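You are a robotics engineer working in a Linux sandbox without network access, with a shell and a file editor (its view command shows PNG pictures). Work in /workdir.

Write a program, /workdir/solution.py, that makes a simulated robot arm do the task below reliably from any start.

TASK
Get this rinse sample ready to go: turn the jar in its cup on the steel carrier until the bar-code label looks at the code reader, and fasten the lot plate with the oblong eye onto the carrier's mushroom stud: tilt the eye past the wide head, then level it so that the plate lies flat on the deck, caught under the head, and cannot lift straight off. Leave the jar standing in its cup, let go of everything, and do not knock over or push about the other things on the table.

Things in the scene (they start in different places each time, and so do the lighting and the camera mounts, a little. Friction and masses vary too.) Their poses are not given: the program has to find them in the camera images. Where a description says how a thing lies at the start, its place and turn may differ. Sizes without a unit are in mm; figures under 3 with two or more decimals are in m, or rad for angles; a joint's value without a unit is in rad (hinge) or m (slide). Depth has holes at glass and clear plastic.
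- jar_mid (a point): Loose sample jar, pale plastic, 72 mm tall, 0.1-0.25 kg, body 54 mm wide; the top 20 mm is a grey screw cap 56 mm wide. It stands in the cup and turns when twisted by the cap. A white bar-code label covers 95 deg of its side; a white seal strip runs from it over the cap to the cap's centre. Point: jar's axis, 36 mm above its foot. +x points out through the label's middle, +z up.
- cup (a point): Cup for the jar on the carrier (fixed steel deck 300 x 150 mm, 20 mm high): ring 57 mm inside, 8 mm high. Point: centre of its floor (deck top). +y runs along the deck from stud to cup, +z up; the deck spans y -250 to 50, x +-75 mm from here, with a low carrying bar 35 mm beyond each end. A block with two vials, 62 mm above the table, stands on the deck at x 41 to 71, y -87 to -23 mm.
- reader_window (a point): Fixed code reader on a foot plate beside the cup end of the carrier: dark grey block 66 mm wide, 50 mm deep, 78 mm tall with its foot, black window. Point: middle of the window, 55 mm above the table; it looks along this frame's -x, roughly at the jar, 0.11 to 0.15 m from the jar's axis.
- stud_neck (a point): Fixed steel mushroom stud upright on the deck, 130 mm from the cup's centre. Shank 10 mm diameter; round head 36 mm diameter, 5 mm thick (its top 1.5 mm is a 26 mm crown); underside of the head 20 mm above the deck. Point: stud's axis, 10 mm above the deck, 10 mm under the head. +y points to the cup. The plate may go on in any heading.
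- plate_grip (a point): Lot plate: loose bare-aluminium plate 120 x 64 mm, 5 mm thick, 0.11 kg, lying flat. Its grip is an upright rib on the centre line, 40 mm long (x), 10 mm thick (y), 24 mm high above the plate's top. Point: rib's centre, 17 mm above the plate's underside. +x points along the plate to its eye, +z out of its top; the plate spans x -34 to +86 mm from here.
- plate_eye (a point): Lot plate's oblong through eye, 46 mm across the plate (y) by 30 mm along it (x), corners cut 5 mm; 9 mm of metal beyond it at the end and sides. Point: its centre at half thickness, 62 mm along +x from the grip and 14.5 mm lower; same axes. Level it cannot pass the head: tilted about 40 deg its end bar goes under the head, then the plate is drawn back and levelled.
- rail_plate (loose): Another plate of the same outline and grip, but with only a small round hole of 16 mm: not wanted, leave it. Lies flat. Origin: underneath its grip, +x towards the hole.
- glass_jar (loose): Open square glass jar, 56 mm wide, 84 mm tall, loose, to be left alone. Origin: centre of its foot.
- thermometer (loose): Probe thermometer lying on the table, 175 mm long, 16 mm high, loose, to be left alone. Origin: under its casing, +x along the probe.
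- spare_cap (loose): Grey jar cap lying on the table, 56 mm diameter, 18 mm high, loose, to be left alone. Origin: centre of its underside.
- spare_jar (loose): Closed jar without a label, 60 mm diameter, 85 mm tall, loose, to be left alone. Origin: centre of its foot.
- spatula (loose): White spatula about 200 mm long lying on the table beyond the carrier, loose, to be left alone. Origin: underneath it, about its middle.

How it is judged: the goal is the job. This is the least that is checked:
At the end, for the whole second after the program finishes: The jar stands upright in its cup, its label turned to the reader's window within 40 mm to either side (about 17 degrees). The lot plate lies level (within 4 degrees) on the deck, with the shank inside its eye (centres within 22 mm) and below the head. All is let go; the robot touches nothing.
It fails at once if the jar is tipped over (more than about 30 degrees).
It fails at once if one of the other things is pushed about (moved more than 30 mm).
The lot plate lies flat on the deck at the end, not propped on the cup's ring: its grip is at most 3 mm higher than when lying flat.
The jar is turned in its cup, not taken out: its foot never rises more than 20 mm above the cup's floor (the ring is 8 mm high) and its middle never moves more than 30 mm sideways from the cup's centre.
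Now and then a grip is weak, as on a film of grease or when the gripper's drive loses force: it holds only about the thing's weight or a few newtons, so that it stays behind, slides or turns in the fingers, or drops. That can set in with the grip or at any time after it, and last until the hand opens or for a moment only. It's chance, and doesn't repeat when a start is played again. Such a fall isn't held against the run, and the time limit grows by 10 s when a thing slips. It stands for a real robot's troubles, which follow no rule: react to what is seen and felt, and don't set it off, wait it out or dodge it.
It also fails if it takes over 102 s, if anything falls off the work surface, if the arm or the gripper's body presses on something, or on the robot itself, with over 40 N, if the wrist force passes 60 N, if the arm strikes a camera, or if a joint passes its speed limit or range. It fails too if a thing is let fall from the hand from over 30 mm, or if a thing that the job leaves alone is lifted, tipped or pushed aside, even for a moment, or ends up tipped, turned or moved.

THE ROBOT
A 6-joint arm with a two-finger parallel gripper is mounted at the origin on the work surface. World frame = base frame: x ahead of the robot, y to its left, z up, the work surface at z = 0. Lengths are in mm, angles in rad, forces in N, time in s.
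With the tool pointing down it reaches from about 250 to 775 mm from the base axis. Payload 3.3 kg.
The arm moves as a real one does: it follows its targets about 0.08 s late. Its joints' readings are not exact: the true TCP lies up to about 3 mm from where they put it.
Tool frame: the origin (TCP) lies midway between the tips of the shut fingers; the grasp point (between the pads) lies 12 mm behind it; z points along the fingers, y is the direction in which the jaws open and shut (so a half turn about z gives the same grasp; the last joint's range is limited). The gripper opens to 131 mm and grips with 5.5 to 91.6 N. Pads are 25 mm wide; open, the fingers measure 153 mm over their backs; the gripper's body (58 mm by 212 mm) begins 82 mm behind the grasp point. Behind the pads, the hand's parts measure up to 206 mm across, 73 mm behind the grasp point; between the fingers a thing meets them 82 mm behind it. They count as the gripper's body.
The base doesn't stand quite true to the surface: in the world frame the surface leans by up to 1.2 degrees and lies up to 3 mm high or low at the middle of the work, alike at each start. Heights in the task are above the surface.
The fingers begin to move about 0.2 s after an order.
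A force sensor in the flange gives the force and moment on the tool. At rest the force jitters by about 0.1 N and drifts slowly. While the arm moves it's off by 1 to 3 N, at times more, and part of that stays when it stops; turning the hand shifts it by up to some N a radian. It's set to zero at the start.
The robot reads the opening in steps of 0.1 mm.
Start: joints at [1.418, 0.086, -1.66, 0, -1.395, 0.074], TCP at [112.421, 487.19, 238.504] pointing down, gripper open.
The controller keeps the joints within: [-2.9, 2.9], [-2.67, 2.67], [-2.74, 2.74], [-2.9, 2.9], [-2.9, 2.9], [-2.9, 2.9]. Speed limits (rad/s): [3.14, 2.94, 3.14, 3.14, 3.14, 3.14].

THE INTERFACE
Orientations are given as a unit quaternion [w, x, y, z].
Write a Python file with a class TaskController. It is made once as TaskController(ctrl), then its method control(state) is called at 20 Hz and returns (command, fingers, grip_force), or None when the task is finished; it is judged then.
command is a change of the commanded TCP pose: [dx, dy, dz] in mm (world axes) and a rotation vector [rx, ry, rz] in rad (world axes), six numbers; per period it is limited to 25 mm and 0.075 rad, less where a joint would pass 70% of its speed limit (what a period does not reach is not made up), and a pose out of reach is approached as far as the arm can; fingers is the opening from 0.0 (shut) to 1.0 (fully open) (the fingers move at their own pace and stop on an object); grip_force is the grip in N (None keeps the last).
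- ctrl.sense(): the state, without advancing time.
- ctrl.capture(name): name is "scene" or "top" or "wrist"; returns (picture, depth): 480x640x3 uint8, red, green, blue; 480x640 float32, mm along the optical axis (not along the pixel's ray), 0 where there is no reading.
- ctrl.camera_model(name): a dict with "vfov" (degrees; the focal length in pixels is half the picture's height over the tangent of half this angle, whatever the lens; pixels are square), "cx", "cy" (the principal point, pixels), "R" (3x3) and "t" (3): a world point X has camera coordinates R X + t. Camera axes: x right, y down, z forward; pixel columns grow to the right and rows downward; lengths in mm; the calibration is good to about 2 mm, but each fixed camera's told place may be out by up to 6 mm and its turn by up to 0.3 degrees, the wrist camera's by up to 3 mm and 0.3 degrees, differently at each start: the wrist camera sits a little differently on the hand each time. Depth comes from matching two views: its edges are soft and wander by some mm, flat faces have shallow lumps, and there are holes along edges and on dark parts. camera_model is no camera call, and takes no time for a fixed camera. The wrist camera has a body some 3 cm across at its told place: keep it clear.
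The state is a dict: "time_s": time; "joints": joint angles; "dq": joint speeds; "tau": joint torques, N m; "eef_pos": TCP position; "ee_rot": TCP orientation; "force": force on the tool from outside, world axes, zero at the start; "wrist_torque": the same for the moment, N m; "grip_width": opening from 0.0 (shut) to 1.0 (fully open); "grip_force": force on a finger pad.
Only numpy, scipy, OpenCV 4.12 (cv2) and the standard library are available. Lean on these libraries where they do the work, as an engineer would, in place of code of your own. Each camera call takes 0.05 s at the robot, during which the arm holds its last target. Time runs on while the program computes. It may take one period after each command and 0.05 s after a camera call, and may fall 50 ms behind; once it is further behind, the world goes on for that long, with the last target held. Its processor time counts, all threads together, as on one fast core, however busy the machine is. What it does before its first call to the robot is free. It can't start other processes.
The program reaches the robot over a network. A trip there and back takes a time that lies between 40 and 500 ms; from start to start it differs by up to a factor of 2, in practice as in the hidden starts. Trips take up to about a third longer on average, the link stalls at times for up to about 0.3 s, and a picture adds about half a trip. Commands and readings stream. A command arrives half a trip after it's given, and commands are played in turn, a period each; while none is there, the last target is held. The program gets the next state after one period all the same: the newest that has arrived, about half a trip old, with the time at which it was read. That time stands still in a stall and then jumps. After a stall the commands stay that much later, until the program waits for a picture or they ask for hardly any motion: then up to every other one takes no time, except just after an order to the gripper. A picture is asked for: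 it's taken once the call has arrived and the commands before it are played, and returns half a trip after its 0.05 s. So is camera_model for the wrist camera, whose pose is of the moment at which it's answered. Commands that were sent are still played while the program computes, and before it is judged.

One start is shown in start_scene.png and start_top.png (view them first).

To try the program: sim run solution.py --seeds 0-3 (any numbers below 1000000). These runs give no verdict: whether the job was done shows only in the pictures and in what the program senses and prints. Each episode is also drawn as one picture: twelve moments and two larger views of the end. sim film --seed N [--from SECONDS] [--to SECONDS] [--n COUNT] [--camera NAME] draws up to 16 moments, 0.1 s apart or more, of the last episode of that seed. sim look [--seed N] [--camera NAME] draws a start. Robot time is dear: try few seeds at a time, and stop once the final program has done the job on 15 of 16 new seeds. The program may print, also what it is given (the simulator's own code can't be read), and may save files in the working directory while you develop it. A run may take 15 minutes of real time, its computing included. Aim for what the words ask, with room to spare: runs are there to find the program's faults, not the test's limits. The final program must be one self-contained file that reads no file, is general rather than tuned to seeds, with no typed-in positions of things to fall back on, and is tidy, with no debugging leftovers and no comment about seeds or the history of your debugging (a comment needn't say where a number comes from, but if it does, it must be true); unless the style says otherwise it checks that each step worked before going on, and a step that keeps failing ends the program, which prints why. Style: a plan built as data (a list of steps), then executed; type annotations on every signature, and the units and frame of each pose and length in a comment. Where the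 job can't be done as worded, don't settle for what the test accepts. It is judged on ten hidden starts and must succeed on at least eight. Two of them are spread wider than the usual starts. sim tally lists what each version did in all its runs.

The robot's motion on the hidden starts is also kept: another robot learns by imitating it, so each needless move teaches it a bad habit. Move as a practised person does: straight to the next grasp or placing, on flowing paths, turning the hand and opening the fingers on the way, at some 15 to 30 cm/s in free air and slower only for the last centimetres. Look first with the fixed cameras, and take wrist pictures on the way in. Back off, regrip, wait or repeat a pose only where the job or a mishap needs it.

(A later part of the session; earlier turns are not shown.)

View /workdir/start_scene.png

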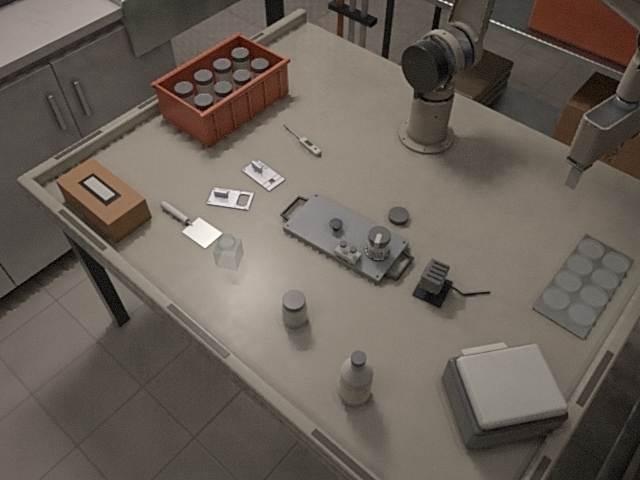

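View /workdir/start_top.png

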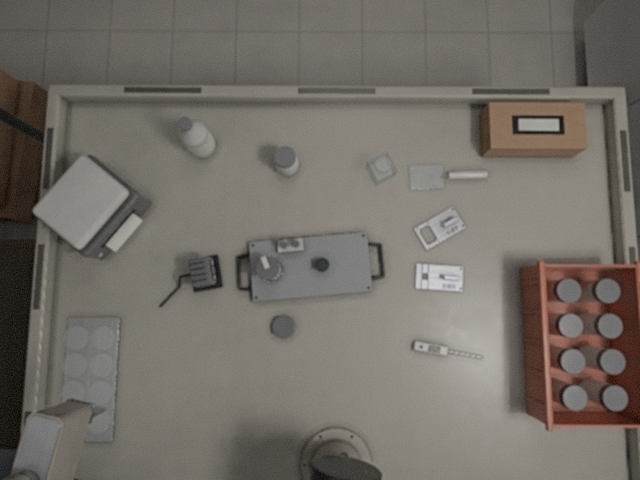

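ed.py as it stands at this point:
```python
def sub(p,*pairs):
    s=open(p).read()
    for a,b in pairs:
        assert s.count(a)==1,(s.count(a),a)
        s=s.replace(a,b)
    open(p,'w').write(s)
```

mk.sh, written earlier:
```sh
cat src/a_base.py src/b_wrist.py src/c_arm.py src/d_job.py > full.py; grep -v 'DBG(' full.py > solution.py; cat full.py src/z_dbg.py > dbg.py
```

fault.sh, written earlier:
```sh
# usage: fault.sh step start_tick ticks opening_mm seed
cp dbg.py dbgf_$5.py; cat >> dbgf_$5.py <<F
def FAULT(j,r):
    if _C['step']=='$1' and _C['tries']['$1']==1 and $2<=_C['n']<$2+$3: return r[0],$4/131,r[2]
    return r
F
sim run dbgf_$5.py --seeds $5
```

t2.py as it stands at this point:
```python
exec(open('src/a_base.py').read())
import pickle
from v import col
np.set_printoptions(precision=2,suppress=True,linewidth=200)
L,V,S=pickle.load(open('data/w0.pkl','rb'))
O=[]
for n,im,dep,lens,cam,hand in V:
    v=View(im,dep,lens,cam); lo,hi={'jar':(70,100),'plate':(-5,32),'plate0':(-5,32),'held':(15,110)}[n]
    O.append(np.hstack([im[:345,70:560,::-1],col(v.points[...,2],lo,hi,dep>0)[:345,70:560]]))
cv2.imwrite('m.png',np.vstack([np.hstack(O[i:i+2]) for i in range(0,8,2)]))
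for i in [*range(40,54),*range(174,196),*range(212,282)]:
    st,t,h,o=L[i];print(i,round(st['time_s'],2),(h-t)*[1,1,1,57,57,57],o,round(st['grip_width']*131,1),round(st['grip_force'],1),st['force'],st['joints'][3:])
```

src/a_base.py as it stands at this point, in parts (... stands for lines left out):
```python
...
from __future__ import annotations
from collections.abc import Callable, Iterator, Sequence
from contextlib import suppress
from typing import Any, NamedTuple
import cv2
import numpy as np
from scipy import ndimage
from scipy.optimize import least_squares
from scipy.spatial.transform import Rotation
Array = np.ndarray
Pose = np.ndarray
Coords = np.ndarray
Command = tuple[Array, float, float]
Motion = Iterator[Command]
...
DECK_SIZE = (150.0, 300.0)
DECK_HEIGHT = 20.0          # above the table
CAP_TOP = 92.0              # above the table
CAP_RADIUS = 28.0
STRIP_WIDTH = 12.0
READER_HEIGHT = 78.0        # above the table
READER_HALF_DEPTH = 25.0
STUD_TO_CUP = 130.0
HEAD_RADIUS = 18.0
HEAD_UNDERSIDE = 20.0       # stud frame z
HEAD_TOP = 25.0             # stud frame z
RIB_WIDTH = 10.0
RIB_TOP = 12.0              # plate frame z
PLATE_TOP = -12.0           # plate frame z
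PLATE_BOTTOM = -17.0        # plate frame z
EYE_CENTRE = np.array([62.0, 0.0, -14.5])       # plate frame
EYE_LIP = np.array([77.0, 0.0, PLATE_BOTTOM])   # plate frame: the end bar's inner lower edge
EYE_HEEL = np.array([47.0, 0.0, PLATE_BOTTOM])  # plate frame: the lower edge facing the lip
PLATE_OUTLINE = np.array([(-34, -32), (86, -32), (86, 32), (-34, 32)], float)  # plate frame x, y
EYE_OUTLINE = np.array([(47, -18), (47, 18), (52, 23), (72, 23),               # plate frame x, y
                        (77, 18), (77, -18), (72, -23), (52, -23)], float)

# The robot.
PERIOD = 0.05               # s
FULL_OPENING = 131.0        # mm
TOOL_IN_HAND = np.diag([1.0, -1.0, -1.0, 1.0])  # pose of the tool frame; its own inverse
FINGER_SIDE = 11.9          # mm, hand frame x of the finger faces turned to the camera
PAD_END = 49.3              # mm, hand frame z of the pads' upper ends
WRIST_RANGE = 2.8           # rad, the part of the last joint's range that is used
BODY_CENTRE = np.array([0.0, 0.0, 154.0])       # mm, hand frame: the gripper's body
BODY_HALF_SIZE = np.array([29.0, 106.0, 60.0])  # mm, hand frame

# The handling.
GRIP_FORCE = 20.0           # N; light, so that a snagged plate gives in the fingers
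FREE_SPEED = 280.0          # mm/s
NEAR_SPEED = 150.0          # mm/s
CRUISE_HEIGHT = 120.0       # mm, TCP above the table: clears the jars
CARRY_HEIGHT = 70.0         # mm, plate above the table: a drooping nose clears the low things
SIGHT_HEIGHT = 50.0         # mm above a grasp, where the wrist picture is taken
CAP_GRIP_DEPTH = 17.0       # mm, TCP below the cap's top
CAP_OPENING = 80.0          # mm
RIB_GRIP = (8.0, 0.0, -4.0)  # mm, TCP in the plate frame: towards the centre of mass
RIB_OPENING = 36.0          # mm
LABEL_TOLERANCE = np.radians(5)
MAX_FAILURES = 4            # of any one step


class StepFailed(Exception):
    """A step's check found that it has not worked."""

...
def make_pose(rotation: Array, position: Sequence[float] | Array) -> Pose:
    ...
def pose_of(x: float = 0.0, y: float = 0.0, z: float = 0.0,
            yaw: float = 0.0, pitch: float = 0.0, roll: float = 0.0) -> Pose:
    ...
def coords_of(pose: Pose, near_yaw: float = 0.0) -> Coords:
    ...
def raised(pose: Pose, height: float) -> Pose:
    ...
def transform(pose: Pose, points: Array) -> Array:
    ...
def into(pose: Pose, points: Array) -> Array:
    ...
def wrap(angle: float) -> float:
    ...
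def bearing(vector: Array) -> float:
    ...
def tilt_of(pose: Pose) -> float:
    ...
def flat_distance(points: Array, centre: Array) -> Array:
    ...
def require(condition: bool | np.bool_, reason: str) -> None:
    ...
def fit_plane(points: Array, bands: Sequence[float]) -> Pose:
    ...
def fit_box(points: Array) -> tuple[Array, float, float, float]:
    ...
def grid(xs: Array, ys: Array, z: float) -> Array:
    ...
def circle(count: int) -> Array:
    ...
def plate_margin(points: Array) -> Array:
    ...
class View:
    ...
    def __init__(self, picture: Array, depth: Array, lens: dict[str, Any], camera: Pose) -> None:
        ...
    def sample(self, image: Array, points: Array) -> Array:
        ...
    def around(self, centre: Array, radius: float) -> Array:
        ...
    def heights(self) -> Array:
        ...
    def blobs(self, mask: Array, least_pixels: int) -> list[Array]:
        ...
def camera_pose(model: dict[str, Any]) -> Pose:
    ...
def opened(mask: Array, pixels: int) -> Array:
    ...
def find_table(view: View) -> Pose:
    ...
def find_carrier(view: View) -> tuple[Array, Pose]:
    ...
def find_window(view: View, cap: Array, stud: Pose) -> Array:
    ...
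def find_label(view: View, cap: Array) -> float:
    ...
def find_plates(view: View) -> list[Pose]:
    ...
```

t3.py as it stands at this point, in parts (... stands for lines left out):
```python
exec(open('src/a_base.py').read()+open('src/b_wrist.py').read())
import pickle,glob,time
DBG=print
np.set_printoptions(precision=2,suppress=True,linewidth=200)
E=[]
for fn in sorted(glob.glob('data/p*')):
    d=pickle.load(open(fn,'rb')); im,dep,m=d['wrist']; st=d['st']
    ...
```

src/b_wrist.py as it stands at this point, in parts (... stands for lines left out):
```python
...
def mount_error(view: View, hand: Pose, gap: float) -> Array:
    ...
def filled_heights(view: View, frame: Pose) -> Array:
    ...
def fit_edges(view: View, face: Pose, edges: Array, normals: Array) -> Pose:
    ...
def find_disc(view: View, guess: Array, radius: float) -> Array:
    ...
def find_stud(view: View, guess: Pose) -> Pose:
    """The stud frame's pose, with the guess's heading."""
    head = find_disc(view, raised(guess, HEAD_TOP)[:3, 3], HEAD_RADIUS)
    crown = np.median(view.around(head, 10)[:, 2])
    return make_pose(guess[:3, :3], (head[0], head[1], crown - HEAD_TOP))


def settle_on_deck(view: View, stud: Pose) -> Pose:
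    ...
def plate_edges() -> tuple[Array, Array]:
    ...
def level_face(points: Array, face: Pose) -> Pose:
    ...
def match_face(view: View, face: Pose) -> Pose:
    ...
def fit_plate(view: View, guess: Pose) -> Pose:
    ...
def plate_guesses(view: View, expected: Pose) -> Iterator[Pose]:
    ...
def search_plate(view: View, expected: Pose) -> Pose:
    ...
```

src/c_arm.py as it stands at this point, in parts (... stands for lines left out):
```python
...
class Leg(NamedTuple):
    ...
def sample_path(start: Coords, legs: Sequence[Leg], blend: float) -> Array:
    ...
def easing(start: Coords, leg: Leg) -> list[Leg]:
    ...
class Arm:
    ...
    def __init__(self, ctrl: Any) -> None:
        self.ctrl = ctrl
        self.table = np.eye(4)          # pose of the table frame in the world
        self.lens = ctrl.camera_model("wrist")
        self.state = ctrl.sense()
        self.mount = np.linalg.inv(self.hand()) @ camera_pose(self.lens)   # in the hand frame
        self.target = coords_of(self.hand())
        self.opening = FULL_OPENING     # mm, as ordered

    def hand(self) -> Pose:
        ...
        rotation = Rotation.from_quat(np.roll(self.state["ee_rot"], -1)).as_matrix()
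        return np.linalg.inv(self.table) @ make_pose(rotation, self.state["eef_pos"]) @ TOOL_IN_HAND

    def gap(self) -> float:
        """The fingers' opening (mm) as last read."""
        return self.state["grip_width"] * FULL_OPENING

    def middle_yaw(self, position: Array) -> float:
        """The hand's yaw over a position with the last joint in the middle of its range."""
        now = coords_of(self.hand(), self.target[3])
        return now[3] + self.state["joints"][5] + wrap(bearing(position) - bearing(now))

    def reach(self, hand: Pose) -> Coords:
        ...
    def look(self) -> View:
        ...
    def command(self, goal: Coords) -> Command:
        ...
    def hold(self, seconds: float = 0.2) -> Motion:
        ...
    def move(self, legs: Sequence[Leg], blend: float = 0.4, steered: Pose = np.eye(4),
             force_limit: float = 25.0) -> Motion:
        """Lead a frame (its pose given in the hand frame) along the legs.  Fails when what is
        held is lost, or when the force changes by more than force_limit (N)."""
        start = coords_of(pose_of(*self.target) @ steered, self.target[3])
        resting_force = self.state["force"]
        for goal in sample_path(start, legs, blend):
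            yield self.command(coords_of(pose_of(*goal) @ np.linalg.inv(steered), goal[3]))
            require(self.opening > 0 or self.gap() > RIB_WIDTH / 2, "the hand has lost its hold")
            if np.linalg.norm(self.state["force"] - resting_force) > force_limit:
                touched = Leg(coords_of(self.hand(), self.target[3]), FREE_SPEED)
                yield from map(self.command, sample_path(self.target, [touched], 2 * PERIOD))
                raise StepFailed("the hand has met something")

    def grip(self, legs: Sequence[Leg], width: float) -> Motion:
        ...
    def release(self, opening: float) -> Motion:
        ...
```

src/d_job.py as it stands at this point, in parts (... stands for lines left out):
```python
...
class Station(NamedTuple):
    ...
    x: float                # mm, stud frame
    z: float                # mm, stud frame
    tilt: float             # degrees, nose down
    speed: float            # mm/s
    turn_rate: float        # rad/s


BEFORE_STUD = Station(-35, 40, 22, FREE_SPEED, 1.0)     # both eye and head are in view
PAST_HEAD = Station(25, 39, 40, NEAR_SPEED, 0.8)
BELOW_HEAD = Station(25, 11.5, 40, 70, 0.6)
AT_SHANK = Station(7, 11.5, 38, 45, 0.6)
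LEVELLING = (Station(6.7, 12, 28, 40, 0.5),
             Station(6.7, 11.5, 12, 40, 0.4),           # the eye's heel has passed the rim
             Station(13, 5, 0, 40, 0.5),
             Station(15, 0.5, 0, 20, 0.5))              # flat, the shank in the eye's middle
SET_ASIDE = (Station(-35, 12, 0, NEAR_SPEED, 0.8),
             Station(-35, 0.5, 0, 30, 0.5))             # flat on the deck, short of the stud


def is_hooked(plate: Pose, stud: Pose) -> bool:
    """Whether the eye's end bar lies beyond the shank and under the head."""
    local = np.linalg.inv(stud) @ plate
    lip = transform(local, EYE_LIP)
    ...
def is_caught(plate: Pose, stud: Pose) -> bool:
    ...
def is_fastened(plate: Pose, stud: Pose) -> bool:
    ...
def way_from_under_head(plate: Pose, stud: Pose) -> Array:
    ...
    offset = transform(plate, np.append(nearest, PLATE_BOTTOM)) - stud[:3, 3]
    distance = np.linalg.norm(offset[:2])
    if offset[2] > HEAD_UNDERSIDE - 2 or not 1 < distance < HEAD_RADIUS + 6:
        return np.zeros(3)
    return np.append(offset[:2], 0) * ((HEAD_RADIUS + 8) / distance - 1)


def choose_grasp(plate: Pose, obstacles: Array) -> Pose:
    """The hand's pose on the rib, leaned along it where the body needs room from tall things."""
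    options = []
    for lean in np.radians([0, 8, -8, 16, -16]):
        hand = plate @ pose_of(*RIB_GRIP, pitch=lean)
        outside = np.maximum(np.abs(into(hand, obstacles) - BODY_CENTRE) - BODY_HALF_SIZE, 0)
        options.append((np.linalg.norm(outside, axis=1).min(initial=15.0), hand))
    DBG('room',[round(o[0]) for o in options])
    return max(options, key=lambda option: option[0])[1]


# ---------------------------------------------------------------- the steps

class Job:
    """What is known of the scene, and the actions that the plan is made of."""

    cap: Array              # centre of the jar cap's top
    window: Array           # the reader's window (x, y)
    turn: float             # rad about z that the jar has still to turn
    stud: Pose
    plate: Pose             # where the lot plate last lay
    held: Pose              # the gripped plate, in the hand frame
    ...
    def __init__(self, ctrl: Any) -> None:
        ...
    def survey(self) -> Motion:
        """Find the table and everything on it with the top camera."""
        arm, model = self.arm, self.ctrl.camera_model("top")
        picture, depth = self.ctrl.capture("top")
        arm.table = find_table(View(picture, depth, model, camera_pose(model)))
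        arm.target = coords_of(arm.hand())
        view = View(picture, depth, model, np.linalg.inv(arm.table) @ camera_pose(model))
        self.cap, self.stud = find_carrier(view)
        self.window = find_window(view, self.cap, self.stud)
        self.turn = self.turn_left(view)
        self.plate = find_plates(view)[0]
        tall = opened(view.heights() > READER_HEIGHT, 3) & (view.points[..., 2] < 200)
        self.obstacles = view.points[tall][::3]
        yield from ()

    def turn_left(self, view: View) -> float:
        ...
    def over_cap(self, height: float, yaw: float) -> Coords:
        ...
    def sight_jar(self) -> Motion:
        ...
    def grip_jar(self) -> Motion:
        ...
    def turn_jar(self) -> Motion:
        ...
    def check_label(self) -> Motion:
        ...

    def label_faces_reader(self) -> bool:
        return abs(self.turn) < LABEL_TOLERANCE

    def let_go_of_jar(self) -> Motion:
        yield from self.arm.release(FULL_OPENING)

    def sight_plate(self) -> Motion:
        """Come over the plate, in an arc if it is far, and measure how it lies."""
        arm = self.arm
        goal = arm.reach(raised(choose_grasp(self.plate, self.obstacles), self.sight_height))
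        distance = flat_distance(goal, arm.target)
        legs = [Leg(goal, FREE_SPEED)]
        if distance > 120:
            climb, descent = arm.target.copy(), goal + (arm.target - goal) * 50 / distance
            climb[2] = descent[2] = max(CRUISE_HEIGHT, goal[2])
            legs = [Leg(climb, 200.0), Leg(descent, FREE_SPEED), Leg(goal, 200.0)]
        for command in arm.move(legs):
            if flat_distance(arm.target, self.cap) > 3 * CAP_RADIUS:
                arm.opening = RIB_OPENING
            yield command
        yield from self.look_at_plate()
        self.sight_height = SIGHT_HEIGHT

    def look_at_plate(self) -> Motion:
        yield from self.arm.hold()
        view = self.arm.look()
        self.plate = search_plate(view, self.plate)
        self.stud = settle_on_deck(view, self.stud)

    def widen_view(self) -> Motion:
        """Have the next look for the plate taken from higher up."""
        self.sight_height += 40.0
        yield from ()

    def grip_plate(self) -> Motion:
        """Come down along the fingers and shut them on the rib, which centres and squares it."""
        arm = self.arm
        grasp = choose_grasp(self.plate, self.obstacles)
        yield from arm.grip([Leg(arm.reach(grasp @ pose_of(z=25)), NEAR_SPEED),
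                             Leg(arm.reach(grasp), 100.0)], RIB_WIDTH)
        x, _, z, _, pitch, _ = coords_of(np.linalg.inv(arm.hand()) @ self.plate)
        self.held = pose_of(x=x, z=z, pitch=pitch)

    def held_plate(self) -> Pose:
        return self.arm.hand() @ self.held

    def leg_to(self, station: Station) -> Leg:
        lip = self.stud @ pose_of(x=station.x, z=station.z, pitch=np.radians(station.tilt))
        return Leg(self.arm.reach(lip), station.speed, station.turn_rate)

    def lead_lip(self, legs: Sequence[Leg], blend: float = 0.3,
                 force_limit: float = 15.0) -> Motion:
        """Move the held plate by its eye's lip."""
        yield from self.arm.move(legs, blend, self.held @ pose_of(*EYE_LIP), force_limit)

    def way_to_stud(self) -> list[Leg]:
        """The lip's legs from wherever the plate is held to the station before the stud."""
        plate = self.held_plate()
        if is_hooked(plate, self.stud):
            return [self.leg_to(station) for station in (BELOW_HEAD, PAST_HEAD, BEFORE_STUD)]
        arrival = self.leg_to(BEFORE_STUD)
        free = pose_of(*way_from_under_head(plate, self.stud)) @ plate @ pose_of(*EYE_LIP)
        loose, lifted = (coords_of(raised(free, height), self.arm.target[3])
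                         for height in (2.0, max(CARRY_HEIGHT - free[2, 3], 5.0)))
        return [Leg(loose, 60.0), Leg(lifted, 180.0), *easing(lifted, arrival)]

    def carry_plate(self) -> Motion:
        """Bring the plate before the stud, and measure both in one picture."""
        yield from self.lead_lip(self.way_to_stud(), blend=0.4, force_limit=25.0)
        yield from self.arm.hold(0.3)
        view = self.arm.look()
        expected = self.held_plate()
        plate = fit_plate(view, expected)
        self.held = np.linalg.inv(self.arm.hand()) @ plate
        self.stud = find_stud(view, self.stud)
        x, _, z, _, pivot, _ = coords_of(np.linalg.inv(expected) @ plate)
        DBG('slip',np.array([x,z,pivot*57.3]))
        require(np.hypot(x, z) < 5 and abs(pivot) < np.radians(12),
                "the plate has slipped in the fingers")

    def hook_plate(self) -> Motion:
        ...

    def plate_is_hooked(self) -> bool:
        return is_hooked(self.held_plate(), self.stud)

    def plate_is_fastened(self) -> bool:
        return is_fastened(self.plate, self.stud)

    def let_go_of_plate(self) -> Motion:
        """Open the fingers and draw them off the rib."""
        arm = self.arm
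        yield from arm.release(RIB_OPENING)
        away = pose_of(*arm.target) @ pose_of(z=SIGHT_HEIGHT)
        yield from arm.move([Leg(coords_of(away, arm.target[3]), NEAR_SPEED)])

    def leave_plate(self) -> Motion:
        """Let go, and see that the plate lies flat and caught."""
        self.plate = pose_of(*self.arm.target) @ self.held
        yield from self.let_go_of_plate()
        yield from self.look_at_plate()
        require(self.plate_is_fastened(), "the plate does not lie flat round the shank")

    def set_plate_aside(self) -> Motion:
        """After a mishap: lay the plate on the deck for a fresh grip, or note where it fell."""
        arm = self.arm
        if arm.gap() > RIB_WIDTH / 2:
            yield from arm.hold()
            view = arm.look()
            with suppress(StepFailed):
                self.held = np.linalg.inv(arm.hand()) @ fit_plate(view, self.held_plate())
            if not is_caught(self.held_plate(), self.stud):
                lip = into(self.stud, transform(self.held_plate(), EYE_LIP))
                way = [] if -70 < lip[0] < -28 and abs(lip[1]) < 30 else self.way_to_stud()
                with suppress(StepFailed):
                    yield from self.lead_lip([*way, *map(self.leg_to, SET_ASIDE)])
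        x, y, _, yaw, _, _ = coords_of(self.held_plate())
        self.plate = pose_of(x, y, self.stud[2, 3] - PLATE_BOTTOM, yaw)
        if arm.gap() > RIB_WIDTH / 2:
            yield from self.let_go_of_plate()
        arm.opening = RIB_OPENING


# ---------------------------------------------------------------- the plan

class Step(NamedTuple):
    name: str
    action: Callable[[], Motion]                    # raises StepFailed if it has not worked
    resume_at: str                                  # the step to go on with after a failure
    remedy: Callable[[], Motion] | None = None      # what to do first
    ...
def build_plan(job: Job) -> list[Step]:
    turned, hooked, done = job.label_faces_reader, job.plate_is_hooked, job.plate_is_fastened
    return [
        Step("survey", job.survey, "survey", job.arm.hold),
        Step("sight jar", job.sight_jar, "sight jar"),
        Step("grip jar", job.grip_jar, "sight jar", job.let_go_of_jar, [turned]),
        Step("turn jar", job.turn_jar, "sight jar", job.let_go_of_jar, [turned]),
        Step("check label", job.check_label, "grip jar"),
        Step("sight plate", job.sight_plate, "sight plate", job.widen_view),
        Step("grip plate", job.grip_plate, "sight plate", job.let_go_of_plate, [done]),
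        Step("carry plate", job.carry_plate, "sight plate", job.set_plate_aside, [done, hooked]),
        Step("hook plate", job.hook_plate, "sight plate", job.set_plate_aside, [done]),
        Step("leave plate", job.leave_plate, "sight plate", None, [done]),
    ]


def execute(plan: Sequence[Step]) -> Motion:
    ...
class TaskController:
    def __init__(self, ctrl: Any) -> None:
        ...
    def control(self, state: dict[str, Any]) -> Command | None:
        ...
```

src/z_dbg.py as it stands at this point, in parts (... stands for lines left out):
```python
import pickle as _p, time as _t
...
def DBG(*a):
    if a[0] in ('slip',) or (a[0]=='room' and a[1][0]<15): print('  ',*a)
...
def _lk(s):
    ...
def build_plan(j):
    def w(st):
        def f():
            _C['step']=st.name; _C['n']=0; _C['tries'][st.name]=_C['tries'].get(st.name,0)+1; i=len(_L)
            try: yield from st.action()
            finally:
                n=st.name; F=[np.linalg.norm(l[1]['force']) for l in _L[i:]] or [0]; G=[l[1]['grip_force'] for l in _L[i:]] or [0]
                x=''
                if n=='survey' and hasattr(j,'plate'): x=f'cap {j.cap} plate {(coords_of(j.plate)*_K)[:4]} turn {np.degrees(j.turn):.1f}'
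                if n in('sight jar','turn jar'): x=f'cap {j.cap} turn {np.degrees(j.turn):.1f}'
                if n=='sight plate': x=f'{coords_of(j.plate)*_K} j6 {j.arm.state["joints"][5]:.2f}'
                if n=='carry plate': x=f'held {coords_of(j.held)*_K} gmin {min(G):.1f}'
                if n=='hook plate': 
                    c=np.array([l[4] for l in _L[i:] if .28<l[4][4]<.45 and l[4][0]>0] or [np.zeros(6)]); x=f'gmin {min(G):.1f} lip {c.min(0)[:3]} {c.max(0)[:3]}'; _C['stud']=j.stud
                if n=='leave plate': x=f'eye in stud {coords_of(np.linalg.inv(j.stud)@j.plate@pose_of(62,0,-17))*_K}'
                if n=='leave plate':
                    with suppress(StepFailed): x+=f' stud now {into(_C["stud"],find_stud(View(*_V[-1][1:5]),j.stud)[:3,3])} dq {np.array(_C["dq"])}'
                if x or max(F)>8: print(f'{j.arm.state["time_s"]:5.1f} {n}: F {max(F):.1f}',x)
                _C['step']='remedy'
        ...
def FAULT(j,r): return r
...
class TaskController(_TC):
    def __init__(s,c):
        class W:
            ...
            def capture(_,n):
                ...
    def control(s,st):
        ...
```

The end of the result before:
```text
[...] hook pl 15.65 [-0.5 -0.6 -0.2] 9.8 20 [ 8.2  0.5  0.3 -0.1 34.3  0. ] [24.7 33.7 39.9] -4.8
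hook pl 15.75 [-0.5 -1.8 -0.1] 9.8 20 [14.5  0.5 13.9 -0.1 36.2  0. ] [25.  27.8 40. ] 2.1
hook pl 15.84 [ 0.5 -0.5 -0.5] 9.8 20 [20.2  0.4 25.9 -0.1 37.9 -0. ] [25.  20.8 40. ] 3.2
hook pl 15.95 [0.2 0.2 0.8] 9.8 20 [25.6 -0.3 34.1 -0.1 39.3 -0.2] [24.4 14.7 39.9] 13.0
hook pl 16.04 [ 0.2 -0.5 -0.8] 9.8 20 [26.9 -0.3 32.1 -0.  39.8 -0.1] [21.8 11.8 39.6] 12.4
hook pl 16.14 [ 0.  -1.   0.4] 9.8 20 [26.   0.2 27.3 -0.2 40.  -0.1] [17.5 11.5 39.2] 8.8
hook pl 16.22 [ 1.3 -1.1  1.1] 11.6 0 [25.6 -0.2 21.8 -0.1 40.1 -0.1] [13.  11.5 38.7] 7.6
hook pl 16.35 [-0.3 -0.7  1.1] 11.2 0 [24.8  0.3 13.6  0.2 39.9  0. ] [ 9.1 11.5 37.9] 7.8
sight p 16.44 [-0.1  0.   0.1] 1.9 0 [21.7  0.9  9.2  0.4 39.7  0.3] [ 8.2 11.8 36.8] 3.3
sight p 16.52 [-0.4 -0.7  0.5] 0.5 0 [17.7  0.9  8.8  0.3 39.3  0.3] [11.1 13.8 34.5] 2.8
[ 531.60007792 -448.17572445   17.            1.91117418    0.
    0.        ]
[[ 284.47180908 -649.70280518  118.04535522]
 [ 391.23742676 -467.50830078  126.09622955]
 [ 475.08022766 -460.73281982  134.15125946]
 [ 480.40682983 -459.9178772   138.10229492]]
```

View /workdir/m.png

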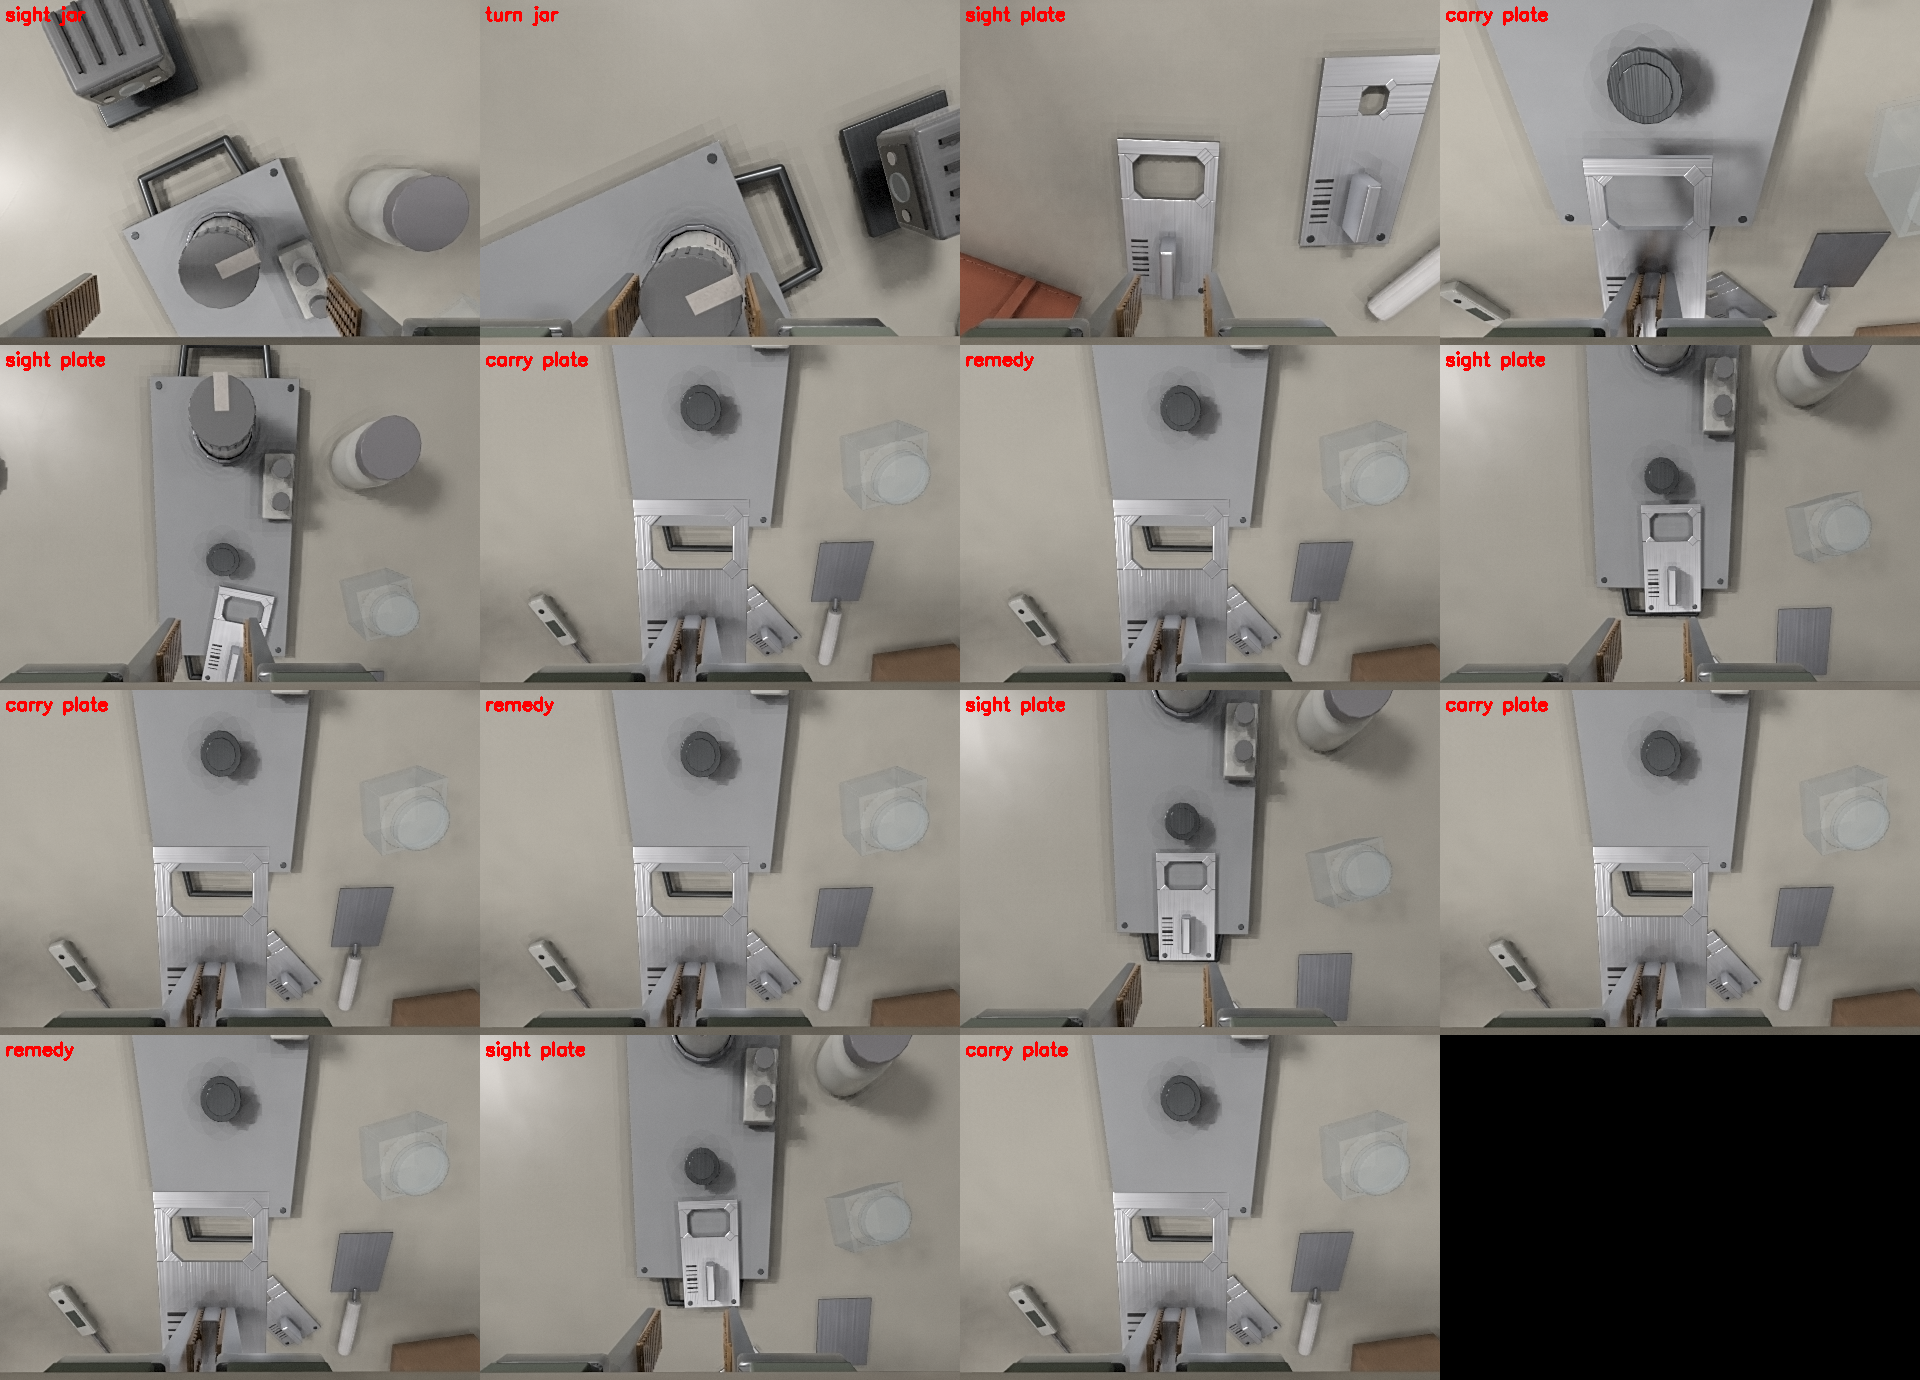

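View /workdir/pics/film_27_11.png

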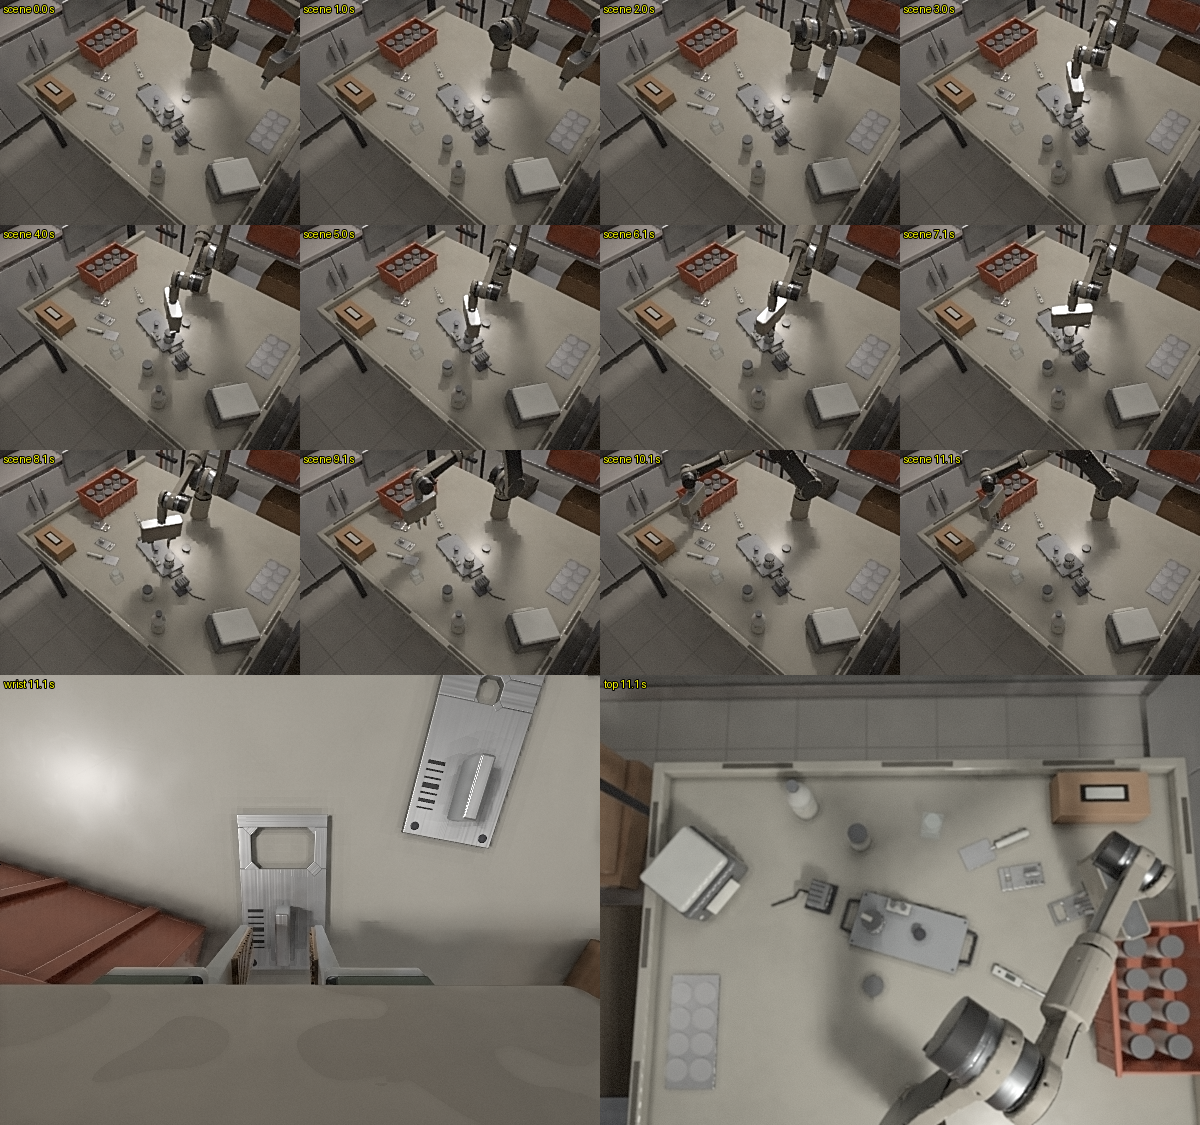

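```bash
cd /workdir; python3 - <<'E'
from ed import sub
sub('src/a_base.py',("RIB_GRIP = (8.0, 0.0, -4.0)  # mm, TCP in the plate frame: towards the centre of mass\n",""),
("LABEL_TOLERANCE =","HOOKING_LEAN = np.radians(14)   # the most at which the wrist camera still clears the jar\nLABEL_TOLERANCE ="),
("# The handling.","CAMERA_RADIUS = 20.0        # mm, the wrist camera's body\n\n# The handling."),("# mm, hand frame\n\nCAMERA","# mm, hand frame\nCAMERA"))
sub('src/b_wrist.py',('''    crown = np.median(view.around(head, 10)[:, 2])
''','''    heights = view.around(head, 10)[:, 2]
    crown = np.median(heights[np.abs(heights - head[2]) < 4])
'''))
sub('src/c_arm.py',('''        now = coords_of(self.hand(), self.target[3])
        return now[3] + self.state["joints"][5] + wrap(bearing(position) - bearing(now))
''','''        return bearing(position) + self.yaw_offset
'''),("        self.opening = FULL_OPENING ","        self.yaw_offset = self.target[3] + self.state[\"joints\"][5] - bearing(self.target)\n        self.opening = FULL_OPENING "))
p='src/d_job.py'; s=open(p).read()
a=s.index('def choose_grasp'); b=s.index('# ---------------------------------------------------------------- the steps')
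s=s[:a]+'''def rib_grasp(plate: Pose, lean: float) -> Pose:
    """The hand's pose on the rib, near the centre of mass, leaned towards the eye."""
    return plate @ pose_of(x=8.0, z=9.0 * abs(np.sin(lean)) - 4.0, pitch=lean)


def choose_lean(plate: Pose, obstacles: Array, camera: Array) -> tuple[float, float]:
    """The least lean that keeps the gripper's body and the camera (mm, hand frame) clear of the
    obstacles' points, and the room (mm, counted up to 12) that it leaves."""
    options = []
    for lean in np.radians([0, 6, -6, 12, -12, 24, 30, 36, 42, 48]):
        points = into(rib_grasp(plate, lean), obstacles)
        from_body = np.linalg.norm((np.abs(points - BODY_CENTRE) - BODY_HALF_SIZE).clip(0), axis=1)
        from_camera = np.linalg.norm(points - camera, axis=1) - CAMERA_RADIUS
        options.append((lean, np.minimum(from_body, from_camera).min(initial=12.0)))
    DBG('room',[round(o[1]) for o in options])
    return max(options, key=lambda option: option[1])


'''+s[b:]
a=s.index('    def sight_plate'); b=s.index('    def look_at_plate')
s=s[:a]+'''    def sight_plate(self) -> Motion:
        """Come over the plate, in an arc if it is far, and measure how it lies."""
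        arm = self.arm
        lean, _ = choose_lean(self.plate, self.obstacles, arm.mount[:3, 3])
        goal = arm.reach(raised(rib_grasp(self.plate, min(lean, HOOKING_LEAN)), self.sight_height))
        distance = flat_distance(goal, arm.target)
        legs = [Leg(goal, NEAR_SPEED, 0.8)]
        if distance > 120:
            climb, descent = arm.target.copy(), goal + (arm.target - goal) * 50 / distance
            climb[2] = descent[2] = max(CRUISE_HEIGHT, goal[2])
            legs = [Leg(climb, 200.0), Leg(descent, FREE_SPEED, 1.1), Leg(goal, 200.0)]
        for command in arm.move(legs):
            if flat_distance(arm.target, self.cap) > 3 * CAP_RADIUS:
                arm.opening = RIB_OPENING
            yield command
        yield from self.look_at_plate()
        self.sight_height = SIGHT_HEIGHT

'''+s[b:]
a=s.index('    def widen_view'); b=s.index('    def held_plate')
s=s[:a]+'''    def widen_view(self) -> Motion:
        """Have the next look for the plate taken from higher up and further back."""
        self.sight_height += 45.0
        self.plate = self.plate @ pose_of(x=-25.0)
        yield from ()

    def grip_plate(self) -> Motion:
        """Come in along the fingers and take the rib."""
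        arm = self.arm
        self.lean, room = choose_lean(self.plate, self.obstacles, arm.mount[:3, 3])
        require(room > 3, "there is no room for the hand at the plate")
        grasp = rib_grasp(self.plate, self.lean)
        yield from self.take_rib([Leg(arm.reach(grasp @ pose_of(z=35)), NEAR_SPEED, 0.7),
                                  Leg(arm.reach(grasp), 110.0)])

    def take_rib(self, legs: Sequence[Leg]) -> Motion:
        """Shut the fingers on the rib, which centres and squares it between them."""
        yield from self.arm.grip(legs, RIB_WIDTH)
        x, _, z, _, pitch, _ = coords_of(np.linalg.inv(self.arm.hand()) @ self.plate)
        self.held = pose_of(x=x, z=z, pitch=pitch)

    def grasp_suits_hooking(self) -> bool:
        return self.lean < HOOKING_LEAN

    def shift_plate(self) -> Motion:
        """Bring a plate taken from a tight spot onto the deck, where there is room."""
        yield from self.lead_lip([*self.way_to(OVER_DECK), *map(self.leg_to, SET_ASIDE)],
                                 blend=0.4, force_limit=25.0)
        self.plate = pose_of(*self.arm.target) @ self.held

    def regrip_plate(self) -> Motion:
        """Swing the open hand upright about the rib and take it again."""
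        yield from self.arm.release(RIB_OPENING)
        yield from self.take_rib([Leg(self.arm.reach(rib_grasp(self.plate, 0.0)), NEAR_SPEED, 0.8)])

'''+s[b:]
a=s.index('    def way_to_stud'); b=s.index('    def carry_plate')
s=s[:a]+'''    def way_to(self, station: Station) -> list[Leg]:
        """The lip's legs from wherever the plate is held to a station short of the stud."""
        plate, arrival = self.held_plate(), self.leg_to(station)
        if is_hooked(plate, self.stud):
            return [self.leg_to(BELOW_HEAD), self.leg_to(PAST_HEAD), arrival]
        loose = coords_of(plate @ pose_of(*EYE_LIP), self.arm.target[3])
        loose[:3] += way_from_under_head(plate, self.stud) + (0.0, 0.0, 2.0)
        along_fingers = pose_of(yaw=loose[3], pitch=self.lean)[:3, 2]
        lifted = loose.copy()
        lifted[:3] += along_fingers / along_fingers[2] * max(CARRY_HEIGHT - loose[2], 5.0)
        return [Leg(loose, 60.0), Leg(lifted, 180.0), *easing(lifted, arrival)]

'''+s[b:]
a=s.index('    def set_plate_aside'); b=s.index('# ---------------------------------------------------------------- the plan')
s=s[:a]+'''    def lay_plate_down(self) -> Motion:
        """See how the plate now sits in the fingers, and lay it flat on the deck."""
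        yield from self.arm.hold()
        view = self.arm.look()
        with suppress(StepFailed):
            self.held = np.linalg.inv(self.arm.hand()) @ fit_plate(view, self.held_plate())
        x, y, _ = into(self.stud, transform(self.held_plate(), EYE_LIP))
        if is_caught(self.held_plate(), self.stud):
            legs = [*map(self.leg_to, LEVELLING[-2:])]
        elif -70 < x < -28 and abs(y) < 30:
            legs = [*map(self.leg_to, SET_ASIDE)]
        else:
            legs = [*self.way_to(BEFORE_STUD), *map(self.leg_to, SET_ASIDE)]
        yield from self.lead_lip(legs)

    def free_hand(self) -> Motion:
        """After a mishap: put the plate down for a fresh grip, or note where it fell."""
        arm = self.arm
        if arm.holds_something():
            with suppress(StepFailed):
                yield from self.lay_plate_down()
        if arm.holds_something():
            self.plate = pose_of(*arm.target) @ self.held
            yield from arm.release(RIB_OPENING)
        else:
            x, y, _, yaw, _, _ = coords_of(self.held_plate())
            self.plate = pose_of(x, y, self.stud[2, 3] - PLATE_BOTTOM, yaw)
            arm.opening = RIB_OPENING
            yield from self.widen_view()


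'''+s[b:]
open(p,'w').write(s)
sub(p,("self.lead_lip(self.way_to_stud(),","self.lead_lip(self.way_to(BEFORE_STUD),"),
("    held: Pose ","    lean: float             # rad, of the hand towards the eye when it took the plate\n    held: Pose "),
("opened(view.heights() > READER_HEIGHT, 3)","opened(view.heights() > 55, 3)"),
('''    def let_go_of_plate(self) -> Motion:
        """Open the fingers and draw them off the rib."""
        arm = self.arm
        yield from arm.release(RIB_OPENING)
        away = pose_of(*arm.target) @ pose_of(z=SIGHT_HEIGHT)
        yield from arm.move([Leg(coords_of(away, arm.target[3]), NEAR_SPEED)])
''','''    def let_go_of_plate(self) -> Motion:
        yield from self.arm.release(RIB_OPENING)
'''),
('''        yield from self.let_go_of_plate()
        yield from self.look_at_plate()
''','''        yield from self.let_go_of_plate()
        yield from self.sight_plate()
'''),('"""Let go, and see','"""Let go, rise, and see'),
('''        Step("carry plate", job.carry_plate, "sight plate", job.set_plate_aside, [done, hooked]),
        Step("hook plate", job.hook_plate, "sight plate", job.set_plate_aside, [done]),
''','''        Step("shift plate", job.shift_plate, "sight plate", job.free_hand, [done, upright]),
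        Step("regrip plate", job.regrip_plate, "sight plate", job.let_go_of_plate, [done, upright]),
        Step("carry plate", job.carry_plate, "sight plate", job.free_hand, [done, hooked]),
        Step("hook plate", job.hook_plate, "sight plate", job.free_hand, [done]),
'''),("    turned, hooked, done = job.label_faces_reader, job.plate_is_hooked, job.plate_is_fastened","    turned, upright = job.label_faces_reader, job.grasp_suits_hooking\n    hooked, done = job.plate_is_hooked, job.plate_is_fastened"),
("SET_ASIDE = (","OVER_DECK = Station(-35, 30, 0, FREE_SPEED, 0.8)\nSET_ASIDE = ("),("Station(-35, 0.5, 0, 30","Station(-35, 1.5, 0, 30"),("22, FREE_SPEED, 1.0)","22, FREE_SPEED, 0.8)"))
sub('src/c_arm.py',("self.gap() > RIB_WIDTH / 2, ","self.holds_something(), "),("    def middle_yaw",'''    def holds_something(self) -> bool:
        """Whether something keeps the shut fingers apart."""
        return self.gap() > RIB_WIDTH / 2

    def middle_yaw'''))
sub('src/z_dbg.py',("a[1][0]<15","a[1][0]<12"))
E
sh mk.sh; sim run dbg.py --seeds 10-11;  sh fault.sh 'hook plate' 27 3 13 3; sh fault.sh 'hook plate' 5 3 13 2; sh fault.sh 'carry plate' 24 3 13 4
```

```text
seed 10: ran (36.2 s, 0.2 s of it while the program computed)
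  peaks (forces smoothed over 0.04 s; joint_speed as a share of its limit): {'wrist_N': 4.17, 'joint_speed': 0.52}
  printed:
      0.1 survey: F 0.0 cap [612.09 130.61  92.63] plate [ 525.44 -396.91   17.    115.89] turn 87.0
      4.0 sight jar: F 3.7 cap [614.65 131.82  91.08] turn 91.0
      7.4 turn jar: F 3.0 cap [614.65 131.82  91.08] turn -0.0
       room [0, 6, 0, 12, 0, 12, 12, 12, 12, 12]
     10.7 sight plate: F 3.8 [ 524.24 -402.32   18.3   113.91    0.14   -0.09] j6 -2.45
       room [0, 4, 0, 12, 0, 12, 12, 12, 12, 12]
       slip [ 3.3  -3.89 -0.89]
     14.6 carry plate: F 5.0 held [ -5.64   0.25  -1.7    0.05 -12.71   0.28] gmin 8.5
    'carry plate' failed: the plate has slipped in the fingers; going on from 'sight plate'.
     17.7 sight plate: F 2.8 [ 564.68 -104.23   38.58   77.99    0.     -0.03] j6 -1.46
     19.5 carry plate: F 1.8 held [-8.18  0.    3.91  0.    0.05  0.  ] gmin 3.7
    'carry plate' failed: the hand has lost its hold; going on from 'sight plate'.
     20.7 sight plate: F 2.4 [ 559.4  -109.7    37.15   78.32   -0.06   -0.04] j6 -1.50
       slip [5.91 0.11 0.14]
     24.1 carry plate: F 3.4 held [-2.4   0.32  4.17 -0.11  0.19  0.11] gmin 20.0
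    'carry plate' failed: the plate has slipped in the fingers; going on from 'sight plate'.
     27.1 sight plate: F 2.1 [ 563.16 -105.81   37.17   77.86    0.02    0.19] j6 -1.47
       slip [-0.31  0.06  0.02]
     30.1 carry plate: F 4.6 held [-8.82  0.24  4.11  0.04  0.06  0.06] gmin 20.0
     33.2 hook plate: F 3.6 gmin 20.0 lip [ 6.5  -0.16 12.53] [ 6.58 -0.11 12.85]
     34.7 leave plate: F 2.1 eye in stud [-0.76 -0.06 -0.03  0.13 -0.01  0.22] stud now [ 0.67 -0.14  0.78] dq [0.61 0.33 0.22 0.63 0.1  1.   0.21 0.64 0.23 0.35 0.69 0.28]
    Done: the label faces the reader and the lot plate is caught on the stud.
    /workdir/data/r17203782492.pkl
seed 11: ran (30.53 s, 0.23 s of it while the program computed)
  peaks (forces smoothed over 0.04 s; joint_speed as a share of its limit): {'wrist_N': 10.36, 'joint_speed': 0.42}
  printed:
      0.1 survey: F 0.0 cap [486.14 120.77  91.48] plate [ 530.03 -448.82   17.    108.12] turn -90.3
      3.6 sight jar: F 3.1 cap [489.66 121.3   91.04] turn -91.3
      7.2 turn jar: F 3.2 cap [489.66 121.3   91.04] turn 0.7
       room [0, 0, 0, 0, 0, 5, 12, 12, 12, 12]
     10.5 sight plate: F 3.8 [ 535.04 -450.93   16.32  108.07   -0.14   -0.42] j6 -2.33
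       room [0, 0, 0, 0, 0, 3, 12, 12, 12, 12]
       slip [-3.24  0.61 16.09]
     18.0 carry plate: F 14.6 held [-11.69   0.22   6.02  -0.18  16.02  -0.18] gmin 20.0
    'carry plate' failed: the plate has slipped in the fingers; going on from 'sight plate'.
     21.5 sight plate: F 3.5 [ 427.3  -112.59   37.47   75.42   -0.2    -0.2 ] j6 -1.45
       slip [-0.53 -1.51 -0.04]
     24.5 carry plate: F 3.6 held [-9.03  0.11  2.33  0.02 -0.   -0.09] gmin 20.0
     27.6 hook plate: F 3.4 gmin 20.0 lip [ 5.96 -0.68 12.77] [ 6.01 -0.46 13.29]
     29.1 leave plate: F 2.1 eye in stud [-0.25 -0.23 -0.14 -0.05 -0.26 -0.09] stud now [0.45 0.1  0.39] dq [0.52 0.14 0.63 0.89 0.23 1.14 1.04 0.17]
    Done: the label faces the reader and the lot plate is caught on the stud.
    /workdir/data/r17195065392.pkl
seed 10 drawn, picture: /workdir/pics/film_29_10.png
seed 11 drawn, picture: /workdir/pics/film_29_11.png
2 run
seed 3: ran (31.73 s, 0.22 s of it while the program computed)
  peaks (forces smoothed over 0.04 s; joint_speed as a share of its limit): {'wrist_N': 34.15, 'joint_speed': 0.42}
  printed:
      0.2 survey: F 0.0 cap [451.76 233.25  90.72] plate [ 448.16 -341.65   17.    110.04] turn -94.3
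      3.7 sight jar: F 2.7 cap [449.7  235.63  90.59] turn -95.3
      7.3 turn jar: F 2.8 cap [449.7  235.63  90.59] turn -0.3
     10.9 sight plate: F 3.0 [ 445.75 -337.13   12.97  110.16   -0.38   -0.05] j6 -2.47
       slip [0.46 0.7  0.05]
     15.3 carry plate: F 4.9 held [-7.79  0.25  4.75 -0.07  0.13  0.14] gmin 20.0
     17.6 hook plate: F 27.7 gmin 0.0 lip [ 7.25 -2.04 14.62] [ 7.91 -1.53 15.38]
    'hook plate' failed: the hand has met something; going on from 'sight plate'.
     22.1 sight plate: F 2.8 [463.2   -5.07  34.84  93.31  -0.38   0.27] j6 -1.53
       slip [-0.13  0.02  0.02]
     25.4 carry plate: F 4.2 held [-8.37  0.21  3.94 -0.07  0.08  0.08] gmin 20.0
     28.6 hook plate: F 5.4 gmin 20.0 lip [ 6.03 -0.54 12.75] [ 6.06 -0.36 13.22]
     30.2 leave plate: F 2.8 eye in stud [-0.66  0.46 -0.17 -0.14 -0.36  0.4 ] stud now [ 0.04 -0.13  0.91] dq [0.6  0.22 1.14 0.43 1.24 0.88 0.69 0.19]
    Done: the label faces the reader and the lot plate is caught on the stud.
    /workdir/data/r17225429462.pkl
seed 3 drawn, picture: /workdir/pics/film_30_3.png
1 run
seed 2: ran (34.23 s, 0.19 s of it while the program computed)
  peaks (forces smoothed over 0.04 s; joint_speed as a share of its limit): {'wrist_N': 4.05, 'joint_speed': 0.42}
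  printed:
      0.1 survey: F 0.0 cap [627.29 122.76  91.04] plate [ 530.27 -380.61   17.     76.15] turn -54.6
      4.3 sight jar: F 2.5 cap [624.04 122.28  84.73] turn -54.6
      7.4 turn jar: F 3.0 cap [624.04 122.28  84.73] turn 0.4
     10.7 sight plate: F 3.5 [ 524.58 -383.5    10.66   74.34   -0.19    0.11] j6 -1.87
       slip [-0.23  0.16  0.02]
     14.7 carry plate: F 3.7 held [-8.44  0.05  4.   -0.03  0.07 -0.06] gmin 20.0
     15.7 hook plate: F 2.8 gmin 0.0 lip [0. 0. 0.] [0. 0. 0.]
    'hook plate' failed: the hand has lost its hold; going on from 'sight plate'.
     17.5 sight plate: F 2.8 [590.02 -68.01  39.47  84.62 -13.12   0.28] j6 -1.34
       slip [-9.93  0.41 -0.2 ]
     21.3 carry plate: F 4.1 held [-18.1    0.06   3.57  -0.08  -0.16  -0.16] gmin 20.0
    'carry plate' failed: the plate has slipped in the fingers; going on from 'sight plate'.
     24.7 sight plate: F 1.9 [ 566.35 -113.97   30.18   75.93   -0.17    0.19] j6 -1.45
       slip [-0.19  0.12  0.03]
     27.9 carry plate: F 3.5 held [-8.4   0.13  4.46 -0.14  0.08 -0.06] gmin 20.0
     31.1 hook plate: F 4.6 gmin 20.0 lip [ 6.36 -0.2  12.55] [ 6.5  -0.06 13.1 ]
     32.7 leave plate: F 2.7 eye in stud [-0.86 -0.56 -0.08 -0.4  -0.15  0.22] stud now [-0.28  0.27  0.92] dq [0.43 0.51 0.16 0.35 0.65 0.13 0.25 0.35 0.54 0.22]
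    Done: the label faces the reader and the lot plate is caught on the stud.
    /workdir/data/r17248725116.pkl
seed 2 drawn, picture: /workdir/pics/film_31_2.png
1 run
seed 4: ran (25.2 s, 0.18 s of it while the program computed)
  peaks (forces smoothed over 0.04 s; joint_speed as a share of its limit): {'wrist_N': 2.8, 'joint_speed': 0.53}
  printed:
      0.1 survey: F 0.0 cap [569.13 131.19  90.03] plate [ 418.21 -294.23   17.     99.02] turn -101.5
      4.0 sight jar: F 4.4 cap [568.14 129.8   92.85] turn -101.5
      7.6 turn jar: F 3.7 cap [568.14 129.8   92.85] turn 0.5
     10.5 sight plate: F 4.7 [ 419.49 -296.25   16.96   99.12   -0.21    0.21] j6 -2.24
     14.3 carry plate: F 3.2 held [-8.49  0.    4.15  0.    0.1   0.  ] gmin 0.0
    'carry plate' failed: the lot plate is not where it was expected; going on from 'sight plate'.
     15.6 sight plate: F 2.3 [ 509.87 -102.89   38.59   76.88   -0.1     0.35] j6 -1.46
       slip [-0.74 -0.37 -0.  ]
     19.1 carry plate: F 3.4 held [-9.07  0.13  3.6   0.08  0.05  0.01] gmin 20.0
     22.2 hook plate: F 4.0 gmin 20.0 lip [ 6.31 -0.27 12.5 ] [ 6.44 -0.11 13.04]
     23.7 leave plate: F 1.9 eye in stud [-0.46 -0.04 -0.11  0.08 -0.09  0.22] stud now [ 0.54 -0.2   0.6 ] dq [0.57 0.33 1.3  0.51 1.2  0.68 0.23]
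    Done: the label faces the reader and the lot plate is caught on the stud.
    /workdir/data/r17266137256.pkl
seed 4 drawn, picture: /workdir/pics/film_32_4.png
1 run
```

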